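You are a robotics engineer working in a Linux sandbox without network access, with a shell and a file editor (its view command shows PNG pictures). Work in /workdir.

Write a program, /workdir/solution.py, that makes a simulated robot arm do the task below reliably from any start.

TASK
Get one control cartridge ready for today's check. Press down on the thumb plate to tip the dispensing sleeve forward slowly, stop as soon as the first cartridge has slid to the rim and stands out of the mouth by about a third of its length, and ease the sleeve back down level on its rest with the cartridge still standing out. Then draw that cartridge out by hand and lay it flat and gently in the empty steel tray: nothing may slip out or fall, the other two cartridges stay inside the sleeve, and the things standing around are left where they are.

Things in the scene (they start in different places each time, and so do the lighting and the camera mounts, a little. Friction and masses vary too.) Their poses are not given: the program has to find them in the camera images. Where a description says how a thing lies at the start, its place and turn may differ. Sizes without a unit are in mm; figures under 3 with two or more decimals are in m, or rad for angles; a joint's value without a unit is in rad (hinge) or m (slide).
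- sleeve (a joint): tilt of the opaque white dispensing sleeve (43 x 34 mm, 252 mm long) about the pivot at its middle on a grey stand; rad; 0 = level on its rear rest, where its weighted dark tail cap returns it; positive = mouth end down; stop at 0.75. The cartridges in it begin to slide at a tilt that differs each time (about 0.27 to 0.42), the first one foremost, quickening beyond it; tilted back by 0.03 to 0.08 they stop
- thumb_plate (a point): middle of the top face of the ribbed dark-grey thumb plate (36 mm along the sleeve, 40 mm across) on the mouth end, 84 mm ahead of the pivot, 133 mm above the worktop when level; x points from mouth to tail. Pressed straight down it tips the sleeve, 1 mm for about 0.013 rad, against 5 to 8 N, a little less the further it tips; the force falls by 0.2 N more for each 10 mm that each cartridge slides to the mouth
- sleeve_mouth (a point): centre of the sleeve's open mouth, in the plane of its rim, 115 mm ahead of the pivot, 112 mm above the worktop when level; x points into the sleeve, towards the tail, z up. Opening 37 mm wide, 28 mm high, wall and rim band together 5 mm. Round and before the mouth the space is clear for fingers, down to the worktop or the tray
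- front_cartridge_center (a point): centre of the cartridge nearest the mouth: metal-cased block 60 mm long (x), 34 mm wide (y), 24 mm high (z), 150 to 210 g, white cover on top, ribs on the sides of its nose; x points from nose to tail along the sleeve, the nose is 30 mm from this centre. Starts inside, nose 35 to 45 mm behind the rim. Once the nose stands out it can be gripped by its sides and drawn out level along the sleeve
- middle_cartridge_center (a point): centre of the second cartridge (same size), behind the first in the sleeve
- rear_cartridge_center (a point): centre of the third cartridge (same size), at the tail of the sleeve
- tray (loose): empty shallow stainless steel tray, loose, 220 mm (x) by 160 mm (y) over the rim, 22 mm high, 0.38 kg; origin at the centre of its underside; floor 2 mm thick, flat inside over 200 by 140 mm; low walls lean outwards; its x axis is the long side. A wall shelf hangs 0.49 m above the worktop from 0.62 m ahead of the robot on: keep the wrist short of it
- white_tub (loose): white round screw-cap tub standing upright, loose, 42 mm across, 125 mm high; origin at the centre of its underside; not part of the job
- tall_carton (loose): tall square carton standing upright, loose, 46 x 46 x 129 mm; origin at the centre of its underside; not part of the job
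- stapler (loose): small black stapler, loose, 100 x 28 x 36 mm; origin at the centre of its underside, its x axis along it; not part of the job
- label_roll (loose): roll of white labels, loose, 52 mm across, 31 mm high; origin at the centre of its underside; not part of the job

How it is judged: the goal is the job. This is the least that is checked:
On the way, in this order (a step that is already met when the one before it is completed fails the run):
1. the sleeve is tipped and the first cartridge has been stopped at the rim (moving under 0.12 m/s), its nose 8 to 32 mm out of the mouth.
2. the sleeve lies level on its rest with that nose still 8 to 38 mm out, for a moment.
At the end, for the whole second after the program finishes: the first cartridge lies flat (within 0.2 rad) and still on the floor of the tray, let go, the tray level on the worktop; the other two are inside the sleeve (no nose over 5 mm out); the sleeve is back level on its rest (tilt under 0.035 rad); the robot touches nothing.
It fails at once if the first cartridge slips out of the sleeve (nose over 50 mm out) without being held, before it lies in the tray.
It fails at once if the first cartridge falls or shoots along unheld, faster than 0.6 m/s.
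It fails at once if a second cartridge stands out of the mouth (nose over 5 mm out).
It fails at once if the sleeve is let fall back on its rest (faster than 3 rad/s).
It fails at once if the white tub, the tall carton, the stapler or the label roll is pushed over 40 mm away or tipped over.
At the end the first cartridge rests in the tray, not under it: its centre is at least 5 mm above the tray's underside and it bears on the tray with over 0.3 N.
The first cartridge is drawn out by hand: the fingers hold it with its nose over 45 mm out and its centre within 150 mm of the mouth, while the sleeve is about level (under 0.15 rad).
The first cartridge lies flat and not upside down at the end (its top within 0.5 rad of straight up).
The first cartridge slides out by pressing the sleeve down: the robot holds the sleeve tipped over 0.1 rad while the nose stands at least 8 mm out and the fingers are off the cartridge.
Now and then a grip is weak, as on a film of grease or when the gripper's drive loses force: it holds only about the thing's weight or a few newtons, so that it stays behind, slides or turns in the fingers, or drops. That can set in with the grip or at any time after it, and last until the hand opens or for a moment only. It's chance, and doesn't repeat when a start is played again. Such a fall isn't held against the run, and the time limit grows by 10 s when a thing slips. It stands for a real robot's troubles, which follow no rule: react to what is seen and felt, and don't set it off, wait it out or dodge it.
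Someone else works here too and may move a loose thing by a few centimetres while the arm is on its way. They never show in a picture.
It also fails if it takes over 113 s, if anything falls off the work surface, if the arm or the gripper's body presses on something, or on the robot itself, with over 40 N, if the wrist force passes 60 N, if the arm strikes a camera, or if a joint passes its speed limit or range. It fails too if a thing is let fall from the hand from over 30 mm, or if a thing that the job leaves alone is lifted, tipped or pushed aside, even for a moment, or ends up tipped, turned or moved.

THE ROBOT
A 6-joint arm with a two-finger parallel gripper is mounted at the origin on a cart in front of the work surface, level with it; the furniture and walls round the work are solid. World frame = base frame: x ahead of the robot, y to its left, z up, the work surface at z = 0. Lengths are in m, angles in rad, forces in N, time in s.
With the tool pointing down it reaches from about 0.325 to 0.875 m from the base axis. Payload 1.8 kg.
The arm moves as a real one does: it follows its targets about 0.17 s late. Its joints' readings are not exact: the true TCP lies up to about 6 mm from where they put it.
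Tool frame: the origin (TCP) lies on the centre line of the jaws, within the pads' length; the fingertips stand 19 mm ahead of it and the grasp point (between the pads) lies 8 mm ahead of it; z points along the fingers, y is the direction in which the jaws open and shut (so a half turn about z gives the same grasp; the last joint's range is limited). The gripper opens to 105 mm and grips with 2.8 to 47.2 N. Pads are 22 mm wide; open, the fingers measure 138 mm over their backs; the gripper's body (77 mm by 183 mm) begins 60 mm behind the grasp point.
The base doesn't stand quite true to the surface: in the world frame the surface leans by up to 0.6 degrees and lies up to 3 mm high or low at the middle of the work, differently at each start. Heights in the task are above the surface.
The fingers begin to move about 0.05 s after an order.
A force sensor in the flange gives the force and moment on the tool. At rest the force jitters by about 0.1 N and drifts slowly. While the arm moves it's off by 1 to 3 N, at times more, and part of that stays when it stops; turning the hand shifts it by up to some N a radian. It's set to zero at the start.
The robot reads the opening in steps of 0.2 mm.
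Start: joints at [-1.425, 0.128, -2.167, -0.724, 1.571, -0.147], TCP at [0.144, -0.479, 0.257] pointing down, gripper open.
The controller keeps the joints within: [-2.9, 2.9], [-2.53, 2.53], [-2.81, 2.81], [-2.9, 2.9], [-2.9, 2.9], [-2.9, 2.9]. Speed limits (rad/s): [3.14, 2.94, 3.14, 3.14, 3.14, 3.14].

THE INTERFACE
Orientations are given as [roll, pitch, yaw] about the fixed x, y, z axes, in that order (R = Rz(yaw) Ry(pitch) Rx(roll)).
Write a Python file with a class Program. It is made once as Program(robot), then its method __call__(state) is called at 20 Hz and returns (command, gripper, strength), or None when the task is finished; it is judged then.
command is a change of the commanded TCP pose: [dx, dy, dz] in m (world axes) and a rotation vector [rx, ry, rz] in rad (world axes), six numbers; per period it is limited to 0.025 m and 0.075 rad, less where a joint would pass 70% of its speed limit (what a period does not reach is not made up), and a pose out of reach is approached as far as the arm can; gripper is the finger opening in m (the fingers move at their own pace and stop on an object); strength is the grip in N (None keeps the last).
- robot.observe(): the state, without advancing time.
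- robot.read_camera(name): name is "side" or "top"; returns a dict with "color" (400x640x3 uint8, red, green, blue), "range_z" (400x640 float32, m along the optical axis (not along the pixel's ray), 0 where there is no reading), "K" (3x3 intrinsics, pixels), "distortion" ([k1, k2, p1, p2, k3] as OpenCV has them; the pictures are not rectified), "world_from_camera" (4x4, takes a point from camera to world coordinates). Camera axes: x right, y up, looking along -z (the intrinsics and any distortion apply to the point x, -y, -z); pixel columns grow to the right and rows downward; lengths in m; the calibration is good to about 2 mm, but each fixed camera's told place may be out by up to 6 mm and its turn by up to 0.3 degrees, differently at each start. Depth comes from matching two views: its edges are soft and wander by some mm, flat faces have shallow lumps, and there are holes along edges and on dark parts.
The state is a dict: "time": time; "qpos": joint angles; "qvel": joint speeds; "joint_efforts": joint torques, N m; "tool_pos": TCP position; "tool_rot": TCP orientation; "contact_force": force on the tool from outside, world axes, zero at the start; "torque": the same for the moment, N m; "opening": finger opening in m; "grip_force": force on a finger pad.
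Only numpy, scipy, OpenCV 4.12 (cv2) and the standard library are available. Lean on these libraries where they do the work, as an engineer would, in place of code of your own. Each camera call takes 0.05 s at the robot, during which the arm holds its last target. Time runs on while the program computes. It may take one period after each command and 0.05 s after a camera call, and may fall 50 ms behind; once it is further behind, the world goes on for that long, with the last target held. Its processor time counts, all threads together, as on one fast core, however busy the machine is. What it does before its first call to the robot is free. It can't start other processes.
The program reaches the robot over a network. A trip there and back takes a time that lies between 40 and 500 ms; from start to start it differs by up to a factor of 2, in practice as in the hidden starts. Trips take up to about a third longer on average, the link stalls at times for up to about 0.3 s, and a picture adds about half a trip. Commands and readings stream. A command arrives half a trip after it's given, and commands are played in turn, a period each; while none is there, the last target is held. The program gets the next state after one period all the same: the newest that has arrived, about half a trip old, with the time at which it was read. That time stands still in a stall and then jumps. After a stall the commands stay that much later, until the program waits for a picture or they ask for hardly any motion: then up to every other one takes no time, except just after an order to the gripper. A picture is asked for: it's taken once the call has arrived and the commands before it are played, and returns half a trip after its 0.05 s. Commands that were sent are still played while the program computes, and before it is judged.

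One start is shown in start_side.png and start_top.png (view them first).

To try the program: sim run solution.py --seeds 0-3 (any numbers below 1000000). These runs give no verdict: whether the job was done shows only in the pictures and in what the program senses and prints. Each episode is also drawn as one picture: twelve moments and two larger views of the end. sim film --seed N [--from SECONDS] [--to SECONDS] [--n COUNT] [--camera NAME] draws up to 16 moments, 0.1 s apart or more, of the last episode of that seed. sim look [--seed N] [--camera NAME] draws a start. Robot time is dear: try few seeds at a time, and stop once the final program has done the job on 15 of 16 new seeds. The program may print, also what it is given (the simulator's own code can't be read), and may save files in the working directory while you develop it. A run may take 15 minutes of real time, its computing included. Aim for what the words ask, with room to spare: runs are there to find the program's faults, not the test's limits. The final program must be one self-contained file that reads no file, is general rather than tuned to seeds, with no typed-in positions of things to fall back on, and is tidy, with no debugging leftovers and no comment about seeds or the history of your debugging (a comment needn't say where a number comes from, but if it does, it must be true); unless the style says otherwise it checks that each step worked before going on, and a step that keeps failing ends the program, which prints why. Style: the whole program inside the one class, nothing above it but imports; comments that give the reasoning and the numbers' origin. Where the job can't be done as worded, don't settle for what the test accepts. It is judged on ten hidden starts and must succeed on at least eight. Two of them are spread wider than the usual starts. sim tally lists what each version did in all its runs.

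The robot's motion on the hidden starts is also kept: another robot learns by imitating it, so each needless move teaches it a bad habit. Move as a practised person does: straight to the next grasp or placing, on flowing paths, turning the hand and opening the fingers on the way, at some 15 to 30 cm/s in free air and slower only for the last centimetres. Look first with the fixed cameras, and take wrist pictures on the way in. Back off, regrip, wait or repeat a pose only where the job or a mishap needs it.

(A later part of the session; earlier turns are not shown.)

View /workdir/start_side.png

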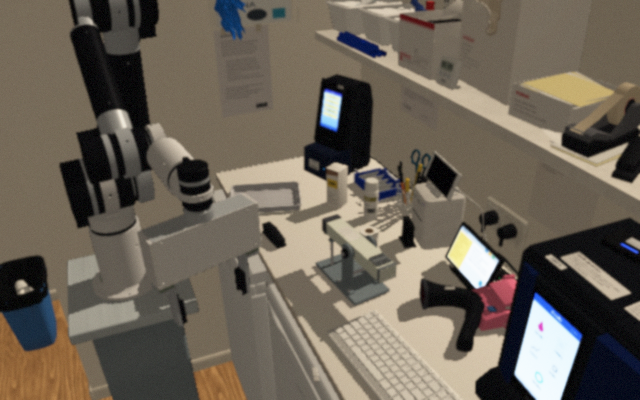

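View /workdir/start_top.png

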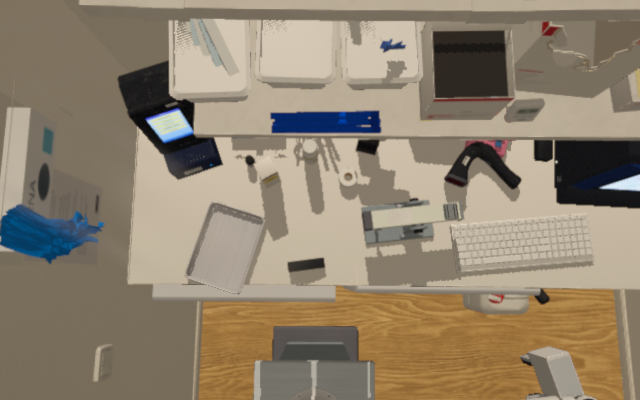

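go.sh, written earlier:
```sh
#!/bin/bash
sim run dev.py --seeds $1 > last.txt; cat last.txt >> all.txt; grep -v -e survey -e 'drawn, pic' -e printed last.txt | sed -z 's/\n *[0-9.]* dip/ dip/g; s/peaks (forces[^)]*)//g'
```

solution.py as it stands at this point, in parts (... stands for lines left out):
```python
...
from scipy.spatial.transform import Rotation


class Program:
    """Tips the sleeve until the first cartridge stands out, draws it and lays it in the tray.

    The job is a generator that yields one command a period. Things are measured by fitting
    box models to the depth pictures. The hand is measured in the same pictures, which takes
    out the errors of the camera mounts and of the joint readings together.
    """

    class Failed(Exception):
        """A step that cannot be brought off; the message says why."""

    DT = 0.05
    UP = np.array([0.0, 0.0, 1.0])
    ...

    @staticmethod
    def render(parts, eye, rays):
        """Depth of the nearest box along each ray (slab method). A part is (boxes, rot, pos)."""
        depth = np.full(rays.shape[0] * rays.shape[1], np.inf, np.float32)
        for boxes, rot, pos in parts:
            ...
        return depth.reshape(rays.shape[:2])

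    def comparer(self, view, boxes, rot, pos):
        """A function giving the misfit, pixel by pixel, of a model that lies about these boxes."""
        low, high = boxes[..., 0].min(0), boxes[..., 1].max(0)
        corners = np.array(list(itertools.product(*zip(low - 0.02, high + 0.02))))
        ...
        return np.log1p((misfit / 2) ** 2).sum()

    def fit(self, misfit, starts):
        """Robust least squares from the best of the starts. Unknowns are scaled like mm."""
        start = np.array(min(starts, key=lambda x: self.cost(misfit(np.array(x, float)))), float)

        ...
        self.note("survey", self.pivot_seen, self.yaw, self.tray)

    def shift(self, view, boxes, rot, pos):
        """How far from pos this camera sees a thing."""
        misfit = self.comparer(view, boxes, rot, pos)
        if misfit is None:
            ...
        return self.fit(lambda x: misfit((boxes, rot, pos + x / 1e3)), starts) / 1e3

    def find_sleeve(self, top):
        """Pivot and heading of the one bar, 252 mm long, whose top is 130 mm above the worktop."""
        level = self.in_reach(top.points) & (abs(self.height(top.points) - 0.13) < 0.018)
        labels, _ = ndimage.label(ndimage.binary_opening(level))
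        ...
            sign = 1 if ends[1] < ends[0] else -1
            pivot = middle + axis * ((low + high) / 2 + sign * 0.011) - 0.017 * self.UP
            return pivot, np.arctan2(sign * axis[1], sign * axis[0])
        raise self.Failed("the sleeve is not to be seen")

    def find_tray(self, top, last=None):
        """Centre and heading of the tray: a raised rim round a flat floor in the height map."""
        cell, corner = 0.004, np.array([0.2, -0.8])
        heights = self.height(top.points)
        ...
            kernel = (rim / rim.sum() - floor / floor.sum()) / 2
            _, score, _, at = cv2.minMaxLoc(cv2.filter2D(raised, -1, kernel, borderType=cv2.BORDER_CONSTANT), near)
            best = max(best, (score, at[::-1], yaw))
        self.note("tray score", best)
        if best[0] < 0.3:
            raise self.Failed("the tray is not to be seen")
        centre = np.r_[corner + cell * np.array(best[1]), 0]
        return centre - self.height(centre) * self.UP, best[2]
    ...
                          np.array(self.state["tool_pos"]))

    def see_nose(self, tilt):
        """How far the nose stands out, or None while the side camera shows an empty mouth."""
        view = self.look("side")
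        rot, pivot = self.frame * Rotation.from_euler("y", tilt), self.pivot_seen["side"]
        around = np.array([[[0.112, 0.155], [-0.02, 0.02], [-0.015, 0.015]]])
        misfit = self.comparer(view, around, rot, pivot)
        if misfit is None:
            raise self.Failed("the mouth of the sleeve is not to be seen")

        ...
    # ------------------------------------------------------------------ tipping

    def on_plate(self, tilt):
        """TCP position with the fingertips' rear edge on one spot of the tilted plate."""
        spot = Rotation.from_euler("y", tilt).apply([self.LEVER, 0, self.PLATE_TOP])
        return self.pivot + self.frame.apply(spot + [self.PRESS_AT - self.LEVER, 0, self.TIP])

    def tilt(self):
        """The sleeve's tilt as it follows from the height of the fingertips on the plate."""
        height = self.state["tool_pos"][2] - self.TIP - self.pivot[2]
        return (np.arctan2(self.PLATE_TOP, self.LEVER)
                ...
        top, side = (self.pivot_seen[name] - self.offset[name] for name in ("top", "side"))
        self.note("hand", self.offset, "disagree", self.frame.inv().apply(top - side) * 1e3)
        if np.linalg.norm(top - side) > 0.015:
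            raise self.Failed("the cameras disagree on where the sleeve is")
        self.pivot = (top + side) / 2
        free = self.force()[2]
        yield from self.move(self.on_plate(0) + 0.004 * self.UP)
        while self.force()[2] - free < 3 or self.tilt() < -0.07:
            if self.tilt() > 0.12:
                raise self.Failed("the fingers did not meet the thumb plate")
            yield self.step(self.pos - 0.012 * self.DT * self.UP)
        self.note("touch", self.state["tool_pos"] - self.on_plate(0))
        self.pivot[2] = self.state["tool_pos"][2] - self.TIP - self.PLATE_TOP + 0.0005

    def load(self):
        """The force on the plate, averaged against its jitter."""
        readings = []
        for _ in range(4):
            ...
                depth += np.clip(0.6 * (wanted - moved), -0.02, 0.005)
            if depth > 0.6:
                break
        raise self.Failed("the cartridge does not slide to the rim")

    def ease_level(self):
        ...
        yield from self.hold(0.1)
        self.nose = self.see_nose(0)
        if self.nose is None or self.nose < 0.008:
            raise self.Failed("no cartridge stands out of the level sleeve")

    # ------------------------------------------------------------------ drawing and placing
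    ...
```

```bash
cd /workdir; cp solution.py old/v3.py; cat > src.py <<'E'
import itertools
from types import SimpleNamespace

import cv2
import numpy as np
from scipy import ndimage
from scipy.interpolate import BSpline
from scipy.optimize import least_squares
from scipy.signal.windows import tukey
from scipy.spatial import cKDTree
from scipy.spatial.transform import Rotation


class Program:
    """Tips the sleeve until the first cartridge stands out, draws it and lays it in the tray.

    The job is a generator that yields one command a period. Things are measured by fitting
    boxes to the depth pictures. The hand is measured in the same way, which takes out the
    errors of the camera mounts and of the joint readings together.

    A cartridge that starts to slide is out in about a second, and link and arm need 0.4 s to
    react, so a steady press cannot be stopped in time. The sleeve is therefore tipped in dips
    that end by themselves, each moving the cartridges by a few mm.
    """

    class Failed(Exception):
        """A step that cannot be brought off; the message says why."""

    class Slipped(Exception):
        """The fingers do not hold the cartridge."""

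    DT = 0.05
    UP = np.array([0.0, 0.0, 1.0])

    # Boxes as x, y and z ranges, written in mm. The sleeve's frame is at its pivot, with x
    # towards the mouth. Sizes that the task does not give were measured in the pictures.
    MOUTH = 1e-3 * np.array([
        [[60, 115], [-21.5, 21.5], [14, 17]], [[60, 115], [-21.5, 21.5], [-17, -14]],    # walls
        [[60, 115], [18.5, 21.5], [-17, 17]], [[60, 115], [-21.5, -18.5], [-17, 17]],
        [[108, 115], [-23.5, 23.5], [14, 19]], [[108, 115], [-23.5, 23.5], [-19, -14]],  # band
        [[108, 115], [18.5, 23.5], [-19, 19]], [[108, 115], [-23.5, -18.5], [-19, 19]],
        [[66, 102], [-20, 20], [17, 21]]])                                               # plate
    SLEEVE = np.concatenate([MOUTH, 1e-3 * np.array([
        [[-115, 60], [-21.5, 21.5], [-17, 17]],                                          # tube
        [[-137, -115], [-23.5, 23.5], [-19, 19]],                                        # cap
        [[-18, 18], [-36, 36], [-18, 16]], [[-11, 11], [-44, 44], [-11, 13]]])])         # hubs
    CARTRIDGE = 1e-3 * np.array([[[-30, 30], [-17, 17], [-12, 12]]])
    # The hand's frame is the tool's turned over about x, so that z runs up to the wrist.
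    BODY = 1e-3 * np.array([[[-22, 22], [-91, 91], [71, 157]]])
    STUB_AND_WRIST = 1e-3 * np.array([[[-55, 22], [-20, 20], [52, 80]],
                                      [[-32, 32], [-32, 32], [157, 245]]])
    TURN_OVER = Rotation.from_euler("x", np.pi)

    RIM = 0.115         # ahead of the pivot
    PLATE_TOP = 0.021   # above the pivot: 133 mm less 112 mm
    TIP = 0.019         # fingertips beyond the TCP
    GRASP = 0.008       # middle of the pads beyond the TCP
    PAD = 0.011         # half a pad's width
    PRESS_AT = 0.094    # TCP ahead of the pivot, so that the fingertips' rear edge,
    LEVER = 0.085       # which bears on the tilted plate, is about at the plate's middle
    FIRM = 40.0         # N; the cartridge is held by its nose, so its weight tries to turn it

    def __init__(self, robot):
        self.robot = robot
        self.rays = {}
        self.job = self.run()

    def __call__(self, state):
        self.state = state
        try:
            return next(self.job, None)
        except self.Failed as reason:
            print(f"Stopped at {state['time']:.1f} s: {reason}.")
            return None

    def run(self):
        self.pos = np.array(self.state["tool_pos"])
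        self.rot = self.hand_rot()
        self.turn = np.array([self.state["tool_rot"][2], 0.0])
        self.opening, self.strength = 0.0, self.FIRM / 2
        self.survey()
        yield from self.touch_plate()
        yield from self.slide_out()
        nose = yield from self.ease_level()
        take = self.draw(nose)
        for _ in range(5):      # One that has fallen upside down needs two quarter turns.
            try:
                yield from take
                yield from self.carry()
                if (yield from self.lay_down()):
                    return
            except self.Slipped:
                print(f"The cartridge slipped at {self.state['time']:.1f} s.")
            take = yield from self.search()
            if take is None:
                return
        raise self.Failed("the cartridge could not be laid in the tray in five tries")

    # ------------------------------------------------------------------ moving

    @staticmethod
    def turned(yaw, lean=0.0):
        """A frame with x heading along yaw and dipping by lean."""
        return Rotation.from_euler("yz", [lean, yaw])

    def hand_rot(self):
        return Rotation.from_euler("xyz", self.state["tool_rot"]) * self.TURN_OVER

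    def push(self):
        """The upward force on the hand."""
        return self.state["contact_force"][2]

    def step(self, pos, rot=None):
        rot = self.rot if rot is None else rot
        command = np.r_[pos - self.pos, (rot * self.rot.inv()).as_rotvec()]
        self.pos, self.rot = np.array(pos), rot
        return command, self.opening, self.strength

    def hold(self, seconds):
        for _ in range(round(seconds / self.DT)):
            yield self.step(self.pos)

    def move(self, *points, turn=None, speed=0.26, laden=False):
        """One flowing move to the last point, rounding the others; turn is (yaw, lean)."""
        corners = np.array([self.pos, *points])
        degree = min(2, len(points))
        knots = np.r_[[0] * degree, np.linspace(0, 1, len(corners) - degree + 1), [1] * degree]
        path = BSpline(knots, corners, degree)(np.linspace(0, 1, 200))
        run = np.r_[0, np.cumsum(np.linalg.norm(np.diff(path, axis=0), axis=1))]
        start = self.turn
        change = np.zeros(2) if turn is None else turn - start
        askew = (self.rot * self.turned(*start).inv()).as_rotvec()
        # Up to half a second each to speed up and slow down. 1.1 rad/s is inside the limit of
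        # 0.075 rad a period, and the root keeps short moves under 1 m/s^2.
        cruise = max(run[-1] / speed, np.linalg.norm(change) / 1.1)
        seconds = max(cruise + min(cruise, 0.5), 2.6 * np.sqrt(run[-1]), 2 * self.DT)
        pace = tukey(round(seconds / self.DT) + 2, min(1, 1 / seconds))[1:-1]
        for share in np.cumsum(pace) / pace.sum():
            pos = np.array([np.interp(share * run[-1], run, axis) for axis in path.T])
            stride, self.turn = pos - self.pos, start + share * change
            yield self.step(pos, Rotation.from_rotvec((1 - share) * askew) * self.turned(*self.turn))
            if laden and not self.holding():
                for rest in (0.8, 0.6, 0.4, 0.2):
                    yield self.step(self.pos + rest * stride * [1, 1, stride[2] > 0])
                raise self.Slipped

    @staticmethod
    def wrist_yaw(yaw, pos):
        """The yaw as the last joint reaches it at pos, and that joint's angle.

        The joint readings put the TCP 72 mm to the left of the plane that the first joint aims.
        """
        swing = np.arctan2(pos[1], pos[0]) - np.arcsin(0.072 / np.hypot(pos[0], pos[1]))
        joint = (swing - yaw + np.pi) % (2 * np.pi) - np.pi
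        return swing - joint, joint

    # ------------------------------------------------------------------ seeing

    def look(self, name):
        """A picture, with the world point of each pixel."""
        shot = self.robot.read_camera(name)
        self.state = self.robot.observe()
        pose = np.array(shot["world_from_camera"])
        view = SimpleNamespace(name=name, depth=shot["range_z"], K=np.array(shot["K"]),
                               grey=cv2.cvtColor(shot["color"], cv2.COLOR_RGB2GRAY),
                               lens=np.array(shot["distortion"]),
                               eye=pose[:3, 3], axes=pose[:3, :3] * [1, -1, -1])
        if name not in self.rays:
            rows, cols = view.depth.shape
            pixels = np.dstack(np.meshgrid(np.arange(cols), np.arange(rows))).astype(np.float32)
            flat = cv2.undistortPoints(pixels.reshape(-1, 1, 2), view.K, view.lens)
            rays = np.dstack([flat.reshape(rows, cols, 2), np.ones((rows, cols))])
            self.rays[name] = (rays @ view.axes.T).astype(np.float32)
        view.rays = self.rays[name]
        view.points = view.rays * view.depth[..., None] + view.eye.astype(np.float32)
        return view

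    @staticmethod
    def pixels(view, points):
        """Rows and columns at which world points appear."""
        local = (points - view.eye) @ view.axes
        flat = cv2.projectPoints(local, np.zeros(3), np.zeros(3), view.K, view.lens)[0][:, 0]
        return tuple(flat[:, ::-1].round().astype(int).clip(0, np.subtract(view.depth.shape, 1)).T)

    @staticmethod
    def lattice(box, counts=(2, 2, 2)):
        """Points spread evenly through a box; by default its corners."""
        axes = (np.linspace(*span, count) for span, count in zip(box, counts))
        return np.array(list(itertools.product(*axes)))

    @staticmethod
    def render(parts, eye, rays):
        """Depth of the nearest box along each ray (slab method). A part is (boxes, rot, pos)."""
        depth = np.full(rays.shape[0] * rays.shape[1], np.inf, np.float32)
        for boxes, rot, pos in parts:
            inverse = rot.as_matrix().T.astype(np.float32)
            slope = 1 / (inverse @ rays.reshape(-1, 3).T + np.float32(1e-12))
            for box in (boxes - (inverse @ (eye - pos))[:, None]).astype(np.float32):
                low, high = box[:, :1] * slope, box[:, 1:] * slope
                enter, leave = np.minimum(low, high).max(0), np.maximum(low, high).min(0)
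                depth = np.where((enter < leave) & (enter < depth), enter, depth)
        return depth.reshape(rays.shape[:2])

    def comparer(self, view, boxes, rot, pos):
        """A function giving the misfit, pixel by pixel, of a model that lies about these boxes."""
        low, high = boxes[..., 0].min(0), boxes[..., 1].max(0)
        rows, cols = self.pixels(view, rot.apply(self.lattice(zip(low - 0.02, high + 0.02))) + pos)
        window = np.s_[rows.min():rows.max() + 1, cols.min():cols.max() + 1]
        depth = view.depth[window]
        local = (view.points[window] - pos) @ rot.as_matrix()
        # 14 mm allows for the errors of camera mount and arm together.
        own = ((local > low - 0.014) & (local < high + 0.014)).all(-1)
        if own.sum() < 30:
            raise self.Failed(f"the {view.name} camera has lost sight of the sleeve or the hand")

        def nearest(known):
            return depth[tuple(ndimage.distance_transform_edt(
                ~known, return_distances=False, return_indices=True))]

        # Soft edges mix a thing with what lies behind, so the model is drawn on that backdrop.
        # Whatever adjoins or hides the thing is left out.
        backdrop = nearest((depth > 0) & ~ndimage.binary_dilation(own, iterations=3))
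        behind = nearest(own) + 0.03
        other = (depth > 0) & ~own & (backdrop < behind)
        used = (depth > 0) & ~ndimage.binary_dilation(other, iterations=2)
        backdrop = cv2.resize(np.maximum(backdrop, behind), None, fx=2, fy=2)
        rays = cv2.resize(view.rays[window], None, fx=2, fy=2)
        # Readings scatter by about 4 mm; edges blur and wander by about 0.7 pixel.
        steep = np.hypot(*np.gradient(cv2.GaussianBlur(nearest(depth > 0), (0, 0), 0.7)))
        scatter = np.hypot(0.004, 0.7 * cv2.dilate(steep, np.ones((3, 3))))

        def misfit(*parts):
            drawn = np.minimum(self.render(parts, view.eye, rays), backdrop)
            drawn = cv2.resize(drawn, depth.shape[::-1], interpolation=cv2.INTER_AREA)
            return ((cv2.GaussianBlur(drawn, (0, 0), 0.7) - depth) / scatter)[used].astype(float)

        return misfit

    @staticmethod
    def cost(misfit):
        """Cauchy cost, so that stray pixels count for little."""
        return np.log1p((misfit / 2) ** 2).sum()

    def fit(self, misfit, starts):
        """Robust least squares from the best of the starts. Unknowns are scaled like mm."""
        start = min(np.array(starts, float), key=lambda x: self.cost(misfit(x)))

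        def slopes(change):     # Steps of a whole mm, since the drawing changes by half pixels.
            return np.stack([(misfit(start + change + unit) - misfit(start + change - unit)) / 2
                             for unit in np.eye(len(start))], 1)

        return start + least_squares(lambda change: misfit(start + change), 0 * start, slopes,
                                     loss="soft_l1", x_scale=3.0, ftol=1e-3, max_nfev=12).x

    def shift(self, view, boxes, rot, pos):
        """How far from pos this camera sees a thing."""
        misfit = self.comparer(view, boxes, rot, pos)
        starts = [view.axes @ [a, b, 0] for a, b in itertools.product((-7, 0, 7), repeat=2)]
        return self.fit(lambda x: misfit((boxes, rot, pos + x / 1e3)), starts) / 1e3

    def see_hand(self):
        """Both pictures; notes how far each camera sees the hand from where the joints put it."""
        views = [self.look("top"), self.look("side")]
        self.offset = {view.name: self.shift(view, self.BODY, self.hand_rot(), self.state["tool_pos"])
                       for view in views}
        return views

    def height(self, points):
        """Above the worktop as the top camera sees it."""
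        return points[..., 2] - points[..., :2] @ self.table[:2] - self.table[2]

    @staticmethod
    def in_reach(points):
        radius = np.hypot(points[..., 0], points[..., 1])
        return (points[..., 0] > 0.25) & (radius > 0.3) & (radius < 0.875)

    def survey(self):
        """Worktop, sleeve, tray and obstacles, while the arm is still out of the way."""
        top, side = self.first = self.look("top"), self.look("side")
        flat = top.points[self.in_reach(top.points) & (abs(top.points[..., 2]) < 0.025)][::10]
        self.table = least_squares(lambda p: flat[:, :2] @ p[:2] + p[2] - flat[:, 2], np.zeros(3),
                                   loss="cauchy", f_scale=0.004).x
        pivot, yaw = self.find_sleeve(top)
        misfit = self.comparer(top, self.SLEEVE, self.turned(yaw), pivot)
        x = self.fit(lambda x: misfit((self.SLEEVE, self.turned(yaw + x[3] / 100),
                                       pivot + x[:3] / 1e3)), [np.zeros(4)])
        self.pivot, self.yaw = pivot + x[:3] / 1e3, yaw + x[3] / 100
        self.frame = self.turned(self.yaw)
        self.pivot_seen = {"top": self.pivot,
                           "side": self.pivot + self.shift(side, self.SLEEVE, self.frame, self.pivot)}
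        self.tray = self.find_tray(top)
        heights = self.height(top.points)
        self.obstacles = top.points[(heights > 0.04) & (heights < 0.3) & (top.points[..., 0] > 0.27)]
        self.note("survey", self.pivot_seen, self.yaw, self.tray)

    def find_sleeve(self, top):
        """Pivot and heading of the one bar, 252 mm long, whose top is 130 mm above the worktop."""
        level = self.in_reach(top.points) & (abs(self.height(top.points) - 0.13) < 0.018)
        labels, _ = ndimage.label(ndimage.binary_opening(level))
        for label in np.flatnonzero(np.bincount(labels.ravel())[1:] > 1000) + 1:
            points = top.points[labels == label].astype(float)
            middle = points.mean(0)
            axis = np.r_[np.linalg.eigh(np.cov(points[:, :2].T))[1][:, 1], 0]
            along, across = (points - middle) @ axis, (points - middle) @ np.cross(self.UP, axis)
            low, high = np.percentile(along, [0.5, 99.5])
            if abs(high - low - 0.25) > 0.025 or across.std() > 0.022:
                continue
            # 37 mm from the tail the sleeve is white; as far from the mouth lies the dark plate.
            grey = top.grey[labels == label]
            ends = [grey[abs(along - at) < 0.009].mean() for at in (low + 0.037, high - 0.037)]
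            beside = [grey[abs(along - at) < 0.005].mean() for at in (low + 0.057, high - 0.057)]
            sign = 1 if ends[1] / beside[1] < ends[0] / beside[0] else -1
            # The 22 mm cap puts the pivot 11 mm ahead of the bar's middle.
            pivot = middle + axis * ((low + high) / 2 + sign * 0.011) - 0.017 * self.UP
            return pivot, np.arctan2(sign * axis[1], sign * axis[0])
        raise self.Failed("the sleeve is not to be seen")

    def find_tray(self, top, last=None):
        """Centre and heading of the tray: a raised rim round a flat floor in the height map."""
        cell, corner = 0.004, np.array([0.2, -0.9])
        heights = self.height(top.points)
        low = self.in_reach(top.points) & (heights > -0.015) & (heights < 0.03)
        index = tuple(((top.points[low][:, :2] - corner) / cell).round().astype(int).T)
        total, count = np.zeros((2, 180, 450), np.float32)
        np.add.at(total, index, heights[low].astype(np.float32))
        np.add.at(count, index, np.float32(1))
        # From -1 on the worktop to +1 on the blurred rim; hidden cells count for nothing.
        raised = np.where(count > 0, (total / count.clip(1) / 0.007 - 1).clip(-1, 1), 0)
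        yaws, near = np.radians(np.arange(-90, 90, 4)), None
        if last is not None:    # Someone may have moved it by a few cm: look up to 9 cm away.
            yaws = last[1] + np.radians(np.arange(-28, 29, 4))
            middle = ((last[0][:2] - corner) / cell).astype(int)[::-1].tolist()
            near = cv2.circle(np.zeros(raised.shape, np.uint8), middle, 22, 1, -1)
        x, y = np.mgrid[-38:39, -38:39] * cell
        matches = []
        for yaw in yaws:
            c, s = np.cos(yaw), np.sin(yaw)
            out = np.maximum(abs(c * x + s * y) - 0.107, abs(c * y - s * x) - 0.077)
            rim, floor = abs(out) < 0.003, (out < -0.01) & (out > -0.03)
            scores = cv2.filter2D(raised, -1, (rim / rim.sum() - floor / floor.sum()) / 2)
            _, score, _, at = cv2.minMaxLoc(scores, near)
            matches.append((score, at[::-1], yaw))
        score, at, yaw = max(matches)
        self.note("tray score", score, at, yaw)
        if score < 0.2:         # In plain view it scores about 0.67, under the arm about 0.38.
            raise self.Failed("the tray is not to be seen")
        centre = np.r_[corner + cell * np.array(at), 0]
        return centre - self.height(centre) * self.UP, yaw

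    def see_nose(self, side, tilt):
        """How far the nose stands out, or None while the side camera shows an empty mouth."""
        rot, pivot = self.turned(self.yaw, tilt), self.pivot_seen["side"]
        misfit = self.comparer(side, 1e-3 * np.array([[[112, 155], [-20, 20], [-15, 15]]]), rot, pivot)

        def with_nose(x):       # The mouth may shift by a few mm, as depth edges wander.
            origin = pivot + rot.apply(x[1:]) / 1e3
            centre = origin + rot.apply([self.RIM + x[0] / 1e3 - 0.03, 0, -0.002])
            return np.r_[misfit((self.MOUTH, rot, origin), (self.CARTRIDGE, rot, centre), self.fingers()),
                         np.repeat(x[1:] / [2, 4, 4], 12)]

        x = self.fit(with_nose, [[nose, 0, 0, 0] for nose in range(-20, 55, 5)])
        evidence = self.cost(with_nose(np.r_[-60, x[1:]])) - self.cost(with_nose(x))
        self.note("nose", tilt, x.round(1), round(evidence), round(self.cost(with_nose(x))))
        # An empty mouth scores up to about 13, a nose at the rim 50 or more.
        return x[0] / 1e3 if evidence > 25 else None

    def fingers(self):
        """The fingers as a part in the side camera's picture; each is about 14 mm thick."""
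        gap = self.state["opening"] / 2
        boxes = np.array([[[-0.01, 0.01], across, [-self.TIP, 0.05]]
                          for across in ([gap, gap + 0.014], [-gap - 0.014, -gap])])
        return boxes, self.hand_rot(), self.state["tool_pos"] + self.offset["side"]

    def newcomers(self, view, first):
        """Pixels of low things that were not there at first, too broad to be the tray's rim."""
        heights = self.height(view.points)
        nearer = cv2.medianBlur(first.depth, 5) - cv2.medianBlur(view.depth, 3) > 0.013
        low = cv2.medianBlur((self.in_reach(view.points) & (heights < 0.09)).astype(np.uint8), 3)
        return cv2.morphologyEx(low * nearer, cv2.MORPH_OPEN,
                                cv2.getStructuringElement(cv2.MORPH_ELLIPSE, (7, 7))) > 0

    # ------------------------------------------------------------------ tipping

    def on_plate(self, tilt):
        """TCP position with the fingertips' rear edge on one spot of the tilted plate."""
        spot = self.turned(0, tilt).apply([self.LEVER, 0, self.PLATE_TOP])
        return self.pivot + self.frame.apply(spot + [self.PRESS_AT - self.LEVER, 0, self.TIP])

    def tilt(self):
        """The sleeve's tilt as it follows from the height of the fingertips on the plate."""
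        height = self.state["tool_pos"][2] - self.TIP - self.pivot[2]
        return (np.arctan2(self.PLATE_TOP, self.LEVER)
                - np.arcsin(height / np.hypot(self.PLATE_TOP, self.LEVER)))

    def touch_plate(self):
        """Brings the shut fingers down on the thumb plate, which fixes the sleeve's height."""
        hover = self.on_plate(0) + 0.02 * self.UP
        above = hover + 0.05 * self.UP
        # The straight line may pass nearer to the base than the arm can reach: bow it outwards.
        middle = (self.pos + above) / 2
        middle[:2] *= max(1, 0.42 / np.hypot(*middle[:2]))
        yield from self.move(middle, above, hover, turn=(self.yaw, 0))
        yield from self.hold(0.1)
        self.see_hand()
        top, side = (self.pivot_seen[name] - self.offset[name] for name in ("top", "side"))
        self.note("hand", self.offset, "disagree", self.frame.inv().apply(top - side) * 1e3)
        if np.linalg.norm(top - side) > 0.02:
            raise self.Failed("the cameras disagree on where the sleeve is")
        self.pivot = (top + side) / 2
        free = self.push()
        yield from self.move(self.on_plate(0) + 0.003 * self.UP)
        # The plate answers with 5 N or more. Higher up, a reading of 3 N comes from the motion.
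        while self.push() - free < 3 or self.tilt() < -0.07:
            if self.tilt() > 0.14:
                raise self.Failed("the fingers did not meet the thumb plate")
            yield self.step(self.pos - 0.012 * self.DT * self.UP)
        self.note("touch", self.state["tool_pos"] - self.on_plate(0))
        # By this reading the fingers have gone about 0.5 mm beyond the first touch.
        self.pivot[2] = self.state["tool_pos"][2] + 0.0005 - self.TIP - self.PLATE_TOP

    def press(self, tilt):
        """The command for this tilt, from the anchor pose, that leaves the elbow where it is.

        Asked for tiny turns, the elbow sticks and then jumps by some mm at the fingers. So the
        hand leans just enough (about 0.01 rad) for the fourth joint to swing round the
        shoulder. Fitted to the joint readings, that joint lies 204 mm inside and 197 mm above
        the TCP, and the shoulder is 277 mm high.
        """
        pos, rot, swing = self.anchor
        z = self.on_plate(tilt)[2]
        outward = np.array([np.cos(swing), np.sin(swing), 0])
        out, up = pos @ outward - 0.204, (pos[2] + z) / 2 + 0.197 - 0.277
        lean = (pos[2] - z) * up / (0.197 * out + 0.204 * up) * np.cross(self.UP, outward)
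        self.ordered = tilt
        return self.step(np.r_[pos[:2], z], Rotation.from_rotvec(lean) * rot)

    def dip(self, depth):
        """Presses to this tilt for a moment, then lets back by 0.21 rad to brake the cartridges.

        It has to be brief: as the load falls below about 5.5 N, the arm begins to make up for
        its friction and sinks some mm deeper than it did before, given the time.
        """
        start = self.ordered
        for share in (0.15, 0.5, 0.85, 1, 1, 1):
            yield self.press(start + share * (depth - start))
        for back in (0.07, 0.12, 0.16, 0.19, 0.21):
            yield self.press(depth - back)
        yield from self.hold(0.3)

    def weigh(self):
        """The force on the plate, averaged against its jitter."""
        readings = [self.push()]
        for _ in range(4):
            yield self.step(self.pos)
            readings.append(self.push())
        return np.mean(readings)

    def slide_out(self):
        """Dips deeper until the cartridges move, then meters them out by feel and by sight."""
        yield from self.move(self.on_plate(0.14), speed=0.03)
        yield from self.hold(0.4)
        self.anchor = np.array(self.state["tool_pos"]), self.hand_rot(), self.state["qpos"][0]
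        self.ordered = self.tilt()
        # A dip falls about 0.05 rad short of its order, so the first just passes 0.27.
        depth, nose, loads = 0.33, None, []
        while depth < 0.65 and len(loads) < 40:
            yield from self.dip(depth)
            before, nose = nose, self.see_nose(self.look("side"), self.tilt())
            if nose is not None and nose > 0.0155:     # One more dip would overshoot the 20 mm.
                return
            loads.append((yield from self.weigh()))
            # In dips all three slide together: about 65 N less on the plate for each metre.
            felt = (loads[-2] - loads[-1]) / 65 if len(loads) > 1 else 0
            moved = felt if None in (before, nose) else nose - before
            self.note("dip", depth, "F", round(loads[-1], 2), "moved", round(moved * 1e3, 1), round(felt * 1e3, 1))
            # The load wanders by about 0.15 N from dip to dip, and more over the whole press.
            if (nose is None and np.median(loads[-5:][:3]) - loads[-1] < 0.4
                    and np.median(loads[:3]) - loads[-1] < 0.8):
                depth += 0.025
            else:
                # 0.01 rad adds some 5 mm to a dip's travel. The last term allows for the
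                # sleeve's coming back more sluggishly as its load moves forward.
                wanted = 0.009 if nose is None else 0.006
                depth += np.clip(1.5 * (wanted - moved), -0.04, 0.01) - 0.4 * max(moved, 0)
        yield from self.move(self.on_plate(0) + 0.006 * self.UP, speed=0.025)
        raise self.Failed("the cartridge does not slide to the rim")

    def ease_level(self):
        """Lets the sleeve down on its rest at 0.3 rad/s; returns how far the nose stands out."""
        yield from self.move(self.on_plate(0) + 0.007 * self.UP, speed=0.025)
        side = self.look("side")
        nose = self.see_nose(side, 0)
        new = self.frame.inv().apply(side.points[self.newcomers(side, self.first[1])] - self.pivot_seen["side"])
        below_mouth = (abs(new - [0.2, 0, -0.08]) < [0.1, 0.05, 0.035]).all(1)
        self.note("spill", below_mouth.sum())
        if below_mouth.sum() > 120:     # A cartridge covers some 200 pixels or more.
            raise self.Failed("a cartridge has fallen out of the sleeve")
        if nose is None or nose < 0.008:
            raise self.Failed("no cartridge stands out of the level sleeve")
        if nose > 0.03:
            print(f"The cartridge slid further than it should: {nose * 1e3:.0f} mm out.")
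        return nose

    # ------------------------------------------------------------------ drawing and laying down

    def holding(self):
        return self.state["opening"] > 0.02     # The cartridge is 24 mm at its thinnest.

    def grip(self, centre, half, pitch=0.0):
        """Shuts the fingers; tells whether they hold firmly and at the cartridge's width.

        Notes how it lies in the hand: its centre, its half sizes as it is to be laid down,
        and the pitch about the jaws' axis that it still needs for that.
        """
        self.opening, self.strength = 0.0, self.FIRM
        for _ in range(24):
            yield self.step(self.pos)
            if self.state["grip_force"] > self.FIRM / 2:
                break
        self.held = SimpleNamespace(centre=self.rot.inv().apply(centre - self.state["tool_pos"]),
                                    half=half, pitch=pitch)
        self.note("grip", self.held.centre, self.state["opening"], self.state["grip_force"], self.state["contact_force"])
        return (self.state["grip_force"] > self.FIRM / 2
                and abs(self.state["opening"] - 2 * half[1]) < 0.006)

    def draw(self, nose):
        """Takes the nose by its sides and draws the cartridge out level."""
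        centre = self.pivot + self.frame.apply([self.RIM + nose - 0.03, 0, -0.002])
        # The pads stay 4 mm off the rim, their tips 4 mm above the cartridge's underside.
        grasp = self.pivot + self.frame.apply([self.RIM + 0.004 + self.PAD, 0, self.TIP - 0.01])
        self.opening = 0.066
        over = np.r_[grasp[:2], self.pivot[2] + 0.053]
        yield from self.move(*([np.r_[grasp[:2], self.pos[2]]] if self.pos[2] > over[2] else []),
                             over, grasp)
        for _ in range(3):
            if (yield from self.grip(centre, self.CARTRIDGE[0, :, 1])):
                break
            on_rim = self.state["opening"] > 0.04
            self.opening = 0.066
            yield from self.hold(0.35)
            yield from self.move(self.pos + self.frame.apply([0.003 * on_rim, 0, 0]))
        else:
            raise self.Failed("the fingers get no firm hold of the cartridge's nose")
        # Until the tail is 20 mm clear, using 1 mm of the 4 mm headroom to spare it the rubbing.
        yield from self.move(self.pos + self.frame.apply([0.08 - nose, 0, 0.001]), speed=0.12, laden=True)

    def plan_place(self, aside):
        """Where and how turned to let go: well inside the tray, the hand clear of all round.

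        aside is what it costs, for each metre, to go sideways from where the hand is now.
        """
        held, (middle, heading) = self.held, self.tray
        # The hand leans to level the cartridge; beyond 0.9 rad its body would near the rim.
        lean = np.clip(held.pitch, -0.4, 0.9)
        leaning = self.turned(0, lean)
        pads = self.turned(0, held.pitch).apply(-self.GRASP * self.UP - held.centre)
        tips = self.PAD * (np.cos(lean) + abs(np.sin(lean)))
        pads[2] = max(pads[2] + held.half[2], tips + 0.001) + 0.002
        tcp = pads + leaning.apply(self.GRASP * self.UP)
        hand = tcp + leaning.apply(np.vstack([self.lattice(self.BODY[0], (2, 7, 2)),
                                              *map(self.lattice, self.STUB_AND_WRIST)]))
        # On the floor stand the cartridge and the opened fingers, 27 mm further out each side.
        backs = held.half[1] + 0.027
        footprint = np.vstack([self.lattice(zip(-held.half, held.half), (2, 2, 1)),
                               pads + self.lattice([(-tips, tips), (-backs, backs), (0, 0)], (2, 2, 1))])
        # The camera sees only the tops of things: fill them in downwards.
        near = self.obstacles[np.linalg.norm(self.obstacles - middle, axis=1) < 0.45][::4]
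        tree = cKDTree(np.vstack([near * [1, 1, share] for share in (1, 0.75, 0.5)]))
        spots = self.lattice([(-0.06, 0.06), (-0.036, 0.036), (0, 0)], (7, 7, 1))
        centres = middle + self.turned(heading).apply(spots)
        plans = []
        for change in np.radians(np.arange(-180, 180, 15)):
            yaw, joint = self.wrist_yaw(self.turn[0] + change, middle)
            # Leaning towards the base would put the wrist's long link on the worktop.
            if abs(joint) > 2.7 or abs(lean * np.cos(joint)) > 0.3:
                continue
            rot = self.turned(yaw)
            inside = spots[:, None] + self.turned(yaw - heading).apply(footprint)
            margin = ([0.1, 0.07] - abs(inside[..., :2])).min((1, 2))
            gap = tree.query(centres[:, None] + rot.apply(hand), distance_upper_bound=0.06)[0].min(1)
            targets = centres + rot.apply(tcp) - self.offset["top"]
            radius = np.hypot(*targets[:, :2].T)
            score = (margin.clip(max=0.025) + 0.1 * margin + gap.clip(max=0.06)
                     - 0.03 * abs(yaw - self.turn[0])
                     - aside * np.linalg.norm((targets - self.pos)[:, :2], axis=1))
            score[(margin < 0.006) | (gap < 0.02) | (radius < 0.34)] = -np.inf
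            best = score.argmax()
            plans.append(SimpleNamespace(score=score[best], pos=targets[best], turn=(yaw, lean),
                                         floor=centres[best] + 0.002 * self.UP - self.offset["top"]))
        plan = max(plans, key=lambda plan: plan.score)
        self.note("plan", plan.score, plan.pos, np.array(plan.turn), plan.floor - middle)
        if plan.score == -np.inf:
            raise self.Failed("there is no room for the hand over the tray")
        return plan

    def carry(self):
        """To above the tray, high enough all the way for a cartridge that has swung down."""
        plan = self.plan_place(aside=0.01)
        hang = 0.078            # 64 mm of hanging cartridge below the TCP, and some air
        hover = np.r_[plan.pos[:2], plan.floor[2] + 0.028 + hang]
        track = cKDTree(np.linspace(self.pos[:2], hover[:2], 60))
        under = track.query(self.obstacles[:, :2] - self.offset["top"][:2], distance_upper_bound=0.05)[0] < 1
        cruise = max(self.obstacles[under, 2].max(initial=0) + hang, hover[2])
        corners = []
        if cruise > self.pos[2]:
            corners = [np.r_[self.pos[:2], 0.7 * self.pos[2] + 0.3 * cruise],
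                       np.r_[self.pos[:2], cruise], np.r_[hover[:2], cruise]]
        yield from self.move(*corners, hover, turn=(plan.turn[0], 0), laden=True)

    def see_held(self, side):
        """Finds out whether the cartridge has turned or slid between the pads."""
        held, fingers = self.held, self.fingers()
        _, rot, pos = fingers
        box = np.stack([-held.half, held.half], 1)[None]
        misfit = self.comparer(side, np.array([[[-0.055, 0.03], box[0, 1], [-0.06, 0.005]]]), rot, pos)
        arm = self.turned(0, held.pitch).apply(held.centre + self.GRASP * self.UP)

        def pose(x):            # The pitch counts in 0.02 rad, which is 1 mm at the tail.
            turned = self.turned(0, -x[0] / 50)
            return turned, turned.apply(arm + [x[1] / 1e3, 0, x[2] / 1e3]) - self.GRASP * self.UP

        def in_hand(x):
            turned, centre = pose(x)
            return np.r_[misfit(fingers, (box, rot * turned, pos + rot.apply(centre))),
                         np.repeat(x[1:] / 4, 12)]

        x = self.fit(in_hand, [[pitch, 0, 0] for pitch in range(-20, 95, 5)])
        self.note("held", x / [50, 1, 1], round(self.cost(in_hand(x))), round(self.cost(in_hand(np.array([held.pitch * 50, 0, 0])))))
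        if abs(x[0] / 50 - held.pitch) > 0.15 or abs(x[1:]).max() > 5:   # more than the fit errs
            held.pitch, held.centre = x[0] / 50, pose(x)[1]

    def lay_down(self):
        """Looks again at tray and cartridge, sets it down by feel, tells whether it lies well."""
        yield from self.hold(0.1)
        top, side = self.see_hand()
        if not self.holding():
            raise self.Slipped
        self.tray = self.find_tray(top, self.tray)
        self.see_held(side)
        plan, held, free = self.plan_place(aside=0.15), self.held, self.push()
        # The TCP's height when the cartridge's lowest corner meets the floor.
        corners = self.turned(0, -held.pitch).apply(self.lattice(zip(-held.half, held.half)))
        meets = plan.floor[2] - self.turned(*plan.turn).apply(corners + held.centre)[:, 2].min()
        first = np.r_[plan.pos[:2], max(meets, plan.pos[2]) + 0.003]
        yield from self.move(np.r_[first[:2], (first[2] + self.pos[2]) / 2], first,
                             turn=plan.turn, speed=0.14, laden=True)
        if meets > plan.pos[2] + 0.003:
            # What the lean has not levelled, the floor does, as it turns in a light grip.
            self.strength = self.FIRM / 5
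            yield from self.move(plan.pos + 0.003 * self.UP, speed=0.025)
        # At 6 mm/s the 0.4 s of delay press on by little over 2 mm.
        while ((self.push() - free < 3 or self.state["tool_pos"][2] > self.pos[2] + 0.012)
               and self.push() - free < 15 and self.pos[2] > plan.pos[2] - 0.012):
            yield self.step(self.pos - 0.006 * self.DT * self.UP)
        self.note("down", self.state["tool_pos"] - plan.pos, self.push() - free, self.state["opening"])
        self.opening = 2 * held.half[1] + 0.02
        yield self.step(self.pos + 0.002 * self.UP)
        yield from self.hold(0.25)
        yield from self.move(self.pos + 0.08 * self.UP)
        yield from self.hold(0.1)
        # Its top face must show where it was laid; the bare floor is some 50 mm further off.
        side = self.look("side")
        face = self.lattice([(-0.02, 0.02), (-0.008, 0.008), (0.024, 0.024)], (7, 3, 1))
        face = self.turned(plan.turn[0]).apply(face) + plan.floor + self.offset["side"]
        error = side.depth[self.pixels(side, face)] - (face - side.eye) @ side.axes[:, 2]
        self.note("lies", np.percentile(error, [10, 50, 90]))
        return held.pitch == 0 and np.mean(abs(error) < 0.015) > 0.7

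    # ------------------------------------------------------------------ after a mishap

    def search(self):
        """Clears the view; returns the way to take the cartridge again, or None if it lies well."""
        self.opening = 0.066
        yield from self.hold(0.2)
        # Aside by 0.5 rad, if there is room then away from the side camera, and above all things.
        swing = np.arctan2(self.pos[1], self.pos[0])
        swing += 0.5 if swing < 0.25 else -0.6
        park = np.array([0.38 * np.cos(swing), 0.38 * np.sin(swing), 0.22])
        yield from self.move(np.r_[self.pos[:2], max(self.pos[2], 0.15)], np.r_[self.pos[:2], park[2]],
                             park, turn=(self.turn[0] + swing - np.arctan2(self.pos[1], self.pos[0]), 0))
        top, side = self.look("top"), self.look("side")
        self.tray = self.find_tray(top, self.tray)
        found = self.find_cartridge(top)
        nose = self.see_nose(side, 0) if found is None else None
        if nose is not None and nose > 0.008:
            return self.draw(nose)
        if found is None:
            raise self.Failed("the cartridge is nowhere to be seen")
        centre, yaw, half = found
        if half[2] > half.min():
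            # On its side or its end. The hand faces away from the cover and later leans forward.
            yaw += np.pi / 2
            scores = [self.cover_score(views, centre, self.turned(yaw + back), half[[1, 0, 2]], 0)
                      for views in [(top, side)] for back in (0, np.pi)]
            self.note("cover", scores)
            return self.pick_up(centre, yaw + np.pi * (scores[0] > scores[1]), half[[2, 0, 1]], np.pi / 2)
        if self.cover_score([top], centre, self.turned(yaw), half, 2) < 0:
            # Upside down: roll it on its side first.
            return self.pick_up(centre, yaw + np.pi / 2, half[[2, 0, 1]], np.pi / 2, either_way=True)
        corners = centre + self.turned(yaw).apply(self.lattice(self.CARTRIDGE[0]))
        inside = self.turned(self.tray[1]).inv().apply(corners - self.tray[0])
        if (abs(inside) < [0.1, 0.07, 0.031]).all():
            return None
        return self.pick_up(centre, yaw, half, 0.0, either_way=True)

    def find_cartridge(self, top):
        """Centre, heading and half sizes (long, short, upright) of a loose cartridge, or None."""
        labels, count = ndimage.label(self.newcomers(top, self.first[0]))
        heights, matches = self.height(top.points), []
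        for label in range(1, count + 1):
            blob = (labels == label) & (top.depth > 0)
            level = np.percentile(heights[blob], 65)
            ground = np.median(self.height(self.first[0].points[blob]))
            face = top.points[blob & (abs(heights - level) < 0.009)]
            middle, sides, angle = cv2.minAreaRect(1e3 * face[:, :2])
            size = np.array([max(sides) / 1e3, min(sides) / 1e3, level - ground])
            yaw = np.radians(angle + 90 * (sides[1] > sides[0]))
            self.note("blob", np.array(middle), size, yaw)
            for order in ([0, 1, 2], [0, 2, 1], [1, 2, 0]):
                half = self.CARTRIDGE[0, order, 1]
                matches.append((np.linalg.norm(size - 2 * half),
                                (np.r_[np.array(middle) / 1e3, level - half[2]], yaw, half)))
        # The nearest look-alike, the label roll, is 21 mm off these sizes.
        error, match = min(matches, key=lambda match: match[0], default=(np.inf, None))
        return match if error < 0.016 else None

    def cover_score(self, views, centre, rot, half, axis):
        """Over 0 if the face on this axis shows the cover's black window, under 0 if it is plain."""
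        spans = [(size, size) if at == axis else (0.005 - size, size - 0.005) for at, size in enumerate(half)]
        face = centre + rot.apply(self.lattice(spans, [1 if at == axis else 16 for at in range(3)]))
        score = 0
        for view in views:
            sight = (view.eye - centre) / np.linalg.norm(view.eye - centre)
            facing = rot.as_matrix()[:, axis] @ sight
            grey = view.grey[self.pixels(view, face - self.offset["top"] + self.offset[view.name])]
            self.note("face", view.name, facing, np.percentile(grey, 4) / np.median(grey))
            score += max(facing - 0.15, 0) * (0.58 - np.percentile(grey, 4) / max(np.median(grey), 1))
        return score

    def pick_up(self, centre, yaw, half, pitch, either_way=False):
        """Takes a loose cartridge from above; half and pitch are as for grip."""
        centre = centre - self.offset["top"]
        yaws = [self.wrist_yaw(yaw + back, centre) for back in (0, np.pi)]
        if abs(yaws[0][1]) > 2.85 or (either_way and abs(yaws[1][1]) < abs(yaws[0][1])):
            yaws.reverse()
        # The fingertips reach 18 mm down its sides.
        grasp = centre + (half[0 if pitch else 2] - 0.018 + self.TIP) * self.UP
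        self.opening = 2 * half[1] + 0.026
        local = self.turned(yaws[0][0]).inv().apply(self.obstacles - self.offset["top"] - grasp)
        backs = self.opening / 2 + 0.017
        for box in (*self.BODY, self.STUB_AND_WRIST[0], np.array([[-self.PAD, self.PAD], [-backs, backs], [-self.TIP, 0]])):
            if ((local > box[:, 0] - 0.004) & (local < box[:, 1] + [0.004, 0.004, 1])).all(1).sum() > 5:
                raise self.Failed("the cartridge lies where the hand has no room to take it")
        yield from self.move(np.r_[grasp[:2], self.pos[2]], grasp + 0.1 * self.UP, grasp + 0.012 * self.UP,
                             turn=(yaws[0][0], 0))
        yield from self.move(grasp, speed=0.04)
        if not (yield from self.grip(centre, half, pitch)):
            raise self.Slipped
E
python3 - <<'E'
s=open('src.py').read()
s=s.replace("over, grasp)\n","over, grasp, turn=(self.yaw, 0))\n")
open('src.py','w').write(s)
E
cat > mk.sh <<'E'
#!/bin/bash
grep -v '^ *self.note(' src.py > solution.py
sed 's/^class Program:/class Base:/' src.py > dev.py; cat wrap.py >> dev.py; [ -n "$1" ] && cat $1 >> dev.py; true
E
./mk.sh; ./go.sh 0-3
```

```text
seed 0: ran (34.08 s, 0.59 s of it while the program computed)
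  : {'wrist_N': 11.19, 'joint_speed': 0.25}
    0.65 tray score 0.6796 (74, 193) 0.2443
    5.07 hand {'top': array([ 0.0017, -0.0007,  0.0016]), 'side': array([ 0.0002,  0.0013, -0.0024])} disagree [ 0.4714  2.2297 -0.298 ]
    6.33 touch [ 0.0005 -0.0005 -0.0014]
    8.35 nose 0.1312 [-24.4  -0.2   0.3   1.2] 3 74 dip 0.33 F 6.78 moved 0.0 0.0
    9.82 nose 0.1525 [-22.8  -0.4  -0.1   1. ] 2 86 dip 0.355 F 6.76 moved 0.2 0.2
    11.28 nose 0.1745 [-23.3  -0.3   1.5   2.7] 2 75 dip 0.38 F 6.54 moved 3.5 3.5
    12.72 nose 0.1921 [-21.    0.2   2.2   1. ] 3 74 dip 0.405 F 6.92 moved -5.9 -5.9
    14.21 nose 0.2118 [-17.5   0.1   0.8   1.6] 6 78 dip 0.43 F 6.88 moved 0.6 0.6
    15.66 nose 0.2315 [-20.    0.4  -0.2   1.6] 1 73 dip 0.455 F 6.48 moved 6.3 6.3
    17.11 nose 0.2533 [-13.5  -0.    0.5   1.6] 12 73 dip 0.48 F 5.43 moved 16.1 16.1
    18.57 nose 0.2351 [-17.2  -0.    0.9   2.3] 4 76 dip 0.463 F 5.27 moved 2.5 2.5
    19.97 nose 0.2427 [-11.7  -0.3   1.4  -0.1] 24 72 dip 0.4716 F 5.05 moved 3.3 3.3
    21.46 nose 0.2509 [-6.4 -0.9  1.   1.4] 53 75 dip 0.4788 F 4.48 moved 8.7 8.7
    22.93 nose 0.245 [17.4  1.   0.2  0.8] 278 90
    25.23 nose 0 [16.8 -0.1  0.1  0.8] 239 78
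    25.23 spill 0
    26.53 grip [-0.0285 -0.0005 -0.0128] 0.0338 39.7456 [ 0.9313 -0.6453  2.6006]
    27.52 plan 0.0853 [ 0.5088 -0.1392  0.0269] [-1.6604  0.    ] [0.0149 0.0172 0.0004]
    29.45 tray score 0.3452 (74, 194) 0.2443
    29.45 held [ 0.1139 -0.9785  2.3768] 138 146
    29.45 plan 0.0862 [ 0.5088 -0.1373  0.0269] [-1.6604  0.    ] [0.0149 0.0151 0.0004]
    31.02 down [-0.0026 -0.0013  0.0044] 5.7265 0.0336
    32.65 lies [-0.005  -0.0012  0.0023]
    log 0.37375
seed 1: ran (31.87 s, 1.5 s of it while the program computed)
  : {'wrist_N': 9.92, 'joint_speed': 0.19}
    0.42 tray score 0.6522 (75, 302) 0.2443
    3.84 hand {'top': array([-0.0041,  0.0042, -0.0009]), 'side': array([ 0.0029, -0.0033, -0.0004])} disagree [-3.0947 -1.598   0.619 ]
    5.11 touch [ 0.0017 -0.0003 -0.0008]
    7.01 nose 0.1356 [-20.   -0.3  -1.8   2.2] 0 103 dip 0.33 F 6.22 moved 0.0 0.0
    8.41 nose 0.1482 [-20.   -0.5  -1.    1.1] 0 105 dip 0.355 F 6.15 moved 1.0 1.0
    9.76 nose 0.1686 [-20.   -0.7  -2.2   1.7] 0 97 dip 0.38 F 6.38 moved -3.5 -3.5
    11.16 nose 0.1924 [-20.   -0.7  -1.9   2.5] 0 94 dip 0.405 F 6.12 moved 4.0 4.0
    12.58 nose 0.211 [-20.   -0.9  -1.6   1.1] 0 91 dip 0.43 F 6.06 moved 0.9 0.9
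    14.01 nose 0.2277 [-20.    0.   -1.4   1.3] 0 88 dip 0.455 F 4.64 moved 21.8 21.8
    15.42 nose 0.2038 [-20.   -0.7  -1.5   1.4] 0 94 dip 0.4271 F 3.92 moved 11.1 11.1
    16.85 nose 0.1961 [-0.6 -0.6 -2.1  1.4] 52 95 dip 0.4195 F 4.08 moved -2.4 -2.4
    18.24 nose 0.2064 [16.7  1.  -2.2  0.9] 435 97
    20.15 nose 0 [18.7 -0.  -2.4  1.2] 483 107
    20.15 spill 0
    21.31 grip [-0.0268  0.0001 -0.0125] 0.0338 39.9516 [ 0.3762  0.4768 -0.7369]
    22.31 plan 0.081 [0.4921 0.2732 0.0273] [-1.2867  0.    ] [-0.0153 -0.009   0.0029]
    26.65 tray score 0.3766 (75, 302) 0.2443
    26.65 held [-0.0844  0.3981 -0.0575] 124 126
    26.65 plan 0.0875 [0.4905 0.2761 0.0247] [-1.2867  0.    ] [-0.0169 -0.0061  0.0002]
    28.99 down [ 0.0004 -0.0004  0.0004] 3.1371 0.0338
    30.45 lies [-0.0025  0.002   0.0093]
    log 0.38487
seed 2: ran (36.82 s, 0.53 s of it while the program computed)
  : {'wrist_N': 16.1, 'joint_speed': 0.25}; upsets: ['tray was moved 19 mm at 29.6 s']
    0.63 tray score 0.6719 (74, 206) -0.1745
    5.38 hand {'top': array([ 0.0033, -0.001 ,  0.006 ]), 'side': array([0.0024, 0.003 , 0.0036])} disagree [ 0.3784  1.1329 -3.9817]
    6.77 touch [ 0.0004 -0.0004 -0.0026]
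    8.76 nose 0.1357 [-22.9  -0.2   0.9   0.1] 7 73 dip 0.33 F 6.72 moved 0.0 0.0
    10.23 nose 0.1573 [-23.7  -0.4   0.6  -0.5] 4 72 dip 0.355 F 6.84 moved -2.0 -2.0
    11.70 nose 0.1764 [-21.1  -0.1   0.7  -0.6] 4 68 dip 0.38 F 6.97 moved -2.0 -2.0
    13.12 nose 0.1929 [-19.7   0.2   0.9   0.8] 5 64 dip 0.405 F 6.91 moved 1.0 1.0
    14.60 nose 0.215 [-20.   -0.    0.1  -1. ] 2 68 dip 0.43 F 6.69 moved 3.4 3.4
    16.07 nose 0.2345 [-19.4  -0.4   1.3   0.1] 0 58 dip 0.455 F 6.3 moved 6.0 6.0
    17.55 nose 0.2365 [-17.6  -0.5  -0.3  -0.2] 6 62 dip 0.457 F 5.45 moved 13.0 13.0
    18.97 nose 0.2209 [-15.   -0.   -0.1   0. ] 14 61 dip 0.4458 F 5.38 moved 1.0 1.0
    20.47 nose 0.2274 [-11.7  -0.8   0.7   0.4] 28 66 dip 0.4554 F 4.84 moved 8.3 8.3
    21.91 nose 0.2227 [-5.9 -0.4  1.7  0.5] 58 64 dip 0.4486 F 4.56 moved 5.8 4.4
    23.33 nose 0.2156 [ 7.3 -0.3  0.7 -0.6] 123 66 dip 0.4466 F 3.98 moved 13.2 8.9
    24.76 nose 0.2013 [21.6 -0.3  0.2 -0.2] 246 69
    26.82 nose 0 [20.4  0.   0.7  0.2] 246 68
    26.82 spill 0
    28.05 grip [-0.0251 -0.001  -0.0141] 0.034 39.7289 [-3.5031 -0.8566  2.4078]
    29.03 plan 0.086 [ 0.4724 -0.0966  0.0238] [-1.6365  0.    ] [-0.023   0.0045 -0.004 ]
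    31.34 tray score 0.4413 (78, 203) -0.1745
    31.34 held [-0.0679  1.0933  4.4308] 146 214
    31.34 plan 0.0848 [ 0.4912 -0.0992  0.0262] [-1.6365  0.    ] [-0.0202  0.0139 -0.0015]
    33.87 down [ 0.0003 -0.0007 -0.0015] 4.4783 0.0338
    35.42 lies [-0.0102 -0.0036  0.0004]
    log 0.35704
seed 3: ran (34.45 s, 1.13 s of it while the program computed)
  : {'wrist_N': 14.15, 'joint_speed': 0.22}; upsets: ['tray was moved 25 mm at 28.0 s']
    0.54 tray score 0.6974 (63, 275) -0.3142
    4.09 hand {'top': array([-0.0026, -0.0065,  0.007 ]), 'side': array([ 0.0016, -0.0043, -0.0002])} disagree [-3.2097  0.7997 -3.506 ]
    5.29 touch [ 0.0006 -0.0008 -0.0001]
    7.22 nose 0.1249 [-15.7  -0.2   0.8   0.8] 2 94 dip 0.33 F 5.84 moved 0.0 0.0
    8.72 nose 0.1449 [-14.6  -0.4   2.    0.6] 4 91 dip 0.355 F 5.62 moved 3.3 3.3
    10.17 nose 0.1634 [-15.9  -0.3   0.5   1.5] 1 89 dip 0.38 F 6.1 moved -7.3 -7.3
    11.62 nose 0.1848 [-13.1  -0.1   1.1   0.4] 4 87 dip 0.405 F 5.84 moved 4.0 4.0
    13.06 nose 0.2062 [-13.2  -0.7   1.2   1.8] 3 88 dip 0.43 F 5.93 moved -1.4 -1.4
    14.52 nose 0.2298 [-12.5  -0.7   0.4   1.5] 3 81 dip 0.455 F 5.42 moved 7.9 7.9
    15.97 nose 0.2267 [-13.1  -1.1   1.2   0.7] 3 93 dip 0.4535 F 5.59 moved -2.6 -2.6
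    17.39 nose 0.2467 [-13.9  -0.7   0.3   1. ] 0 81 dip 0.4785 F 4.81 moved 11.9 11.9
    18.87 nose 0.241 [-11.3  -0.9   1.5   2. ] 4 77 dip 0.4693 F 4.39 moved 6.5 6.5
    20.32 nose 0.247 [9.3 0.  0.7 1.2] 194 93 dip 0.4704 F 2.76 moved 25.1 25.1
    21.68 nose 0.2086 [19.8 -0.6  1.3  1.5] 415 95
    23.69 nose 0 [21.   0.   1.2  0.1] 405 104
    23.69 spill 0
    24.90 grip [-0.0246 -0.0007 -0.0132] 0.0338 39.8597 [-0.3529 -0.2333 -1.5622]
    25.89 plan 0.0811 [0.4813 0.1875 0.0195] [-1.4343  0.    ] [ 0.0253  0.0118 -0.005 ]
    29.56 tray score 0.3582 (60, 281) -0.3142
    29.56 held [-0.0763  0.3154  2.823 ] 144 154
    29.56 plan 0.0813 [0.4634 0.2124 0.0195] [-1.4343  0.    ] [ 0.0194  0.0127 -0.0049]
    31.50 down [-0.0001 -0.0006  0.0025] 4.8833 0.0338
    33.05 lies [-0.0182 -0.0114 -0.0052]
    log 0.36071
4 run
```

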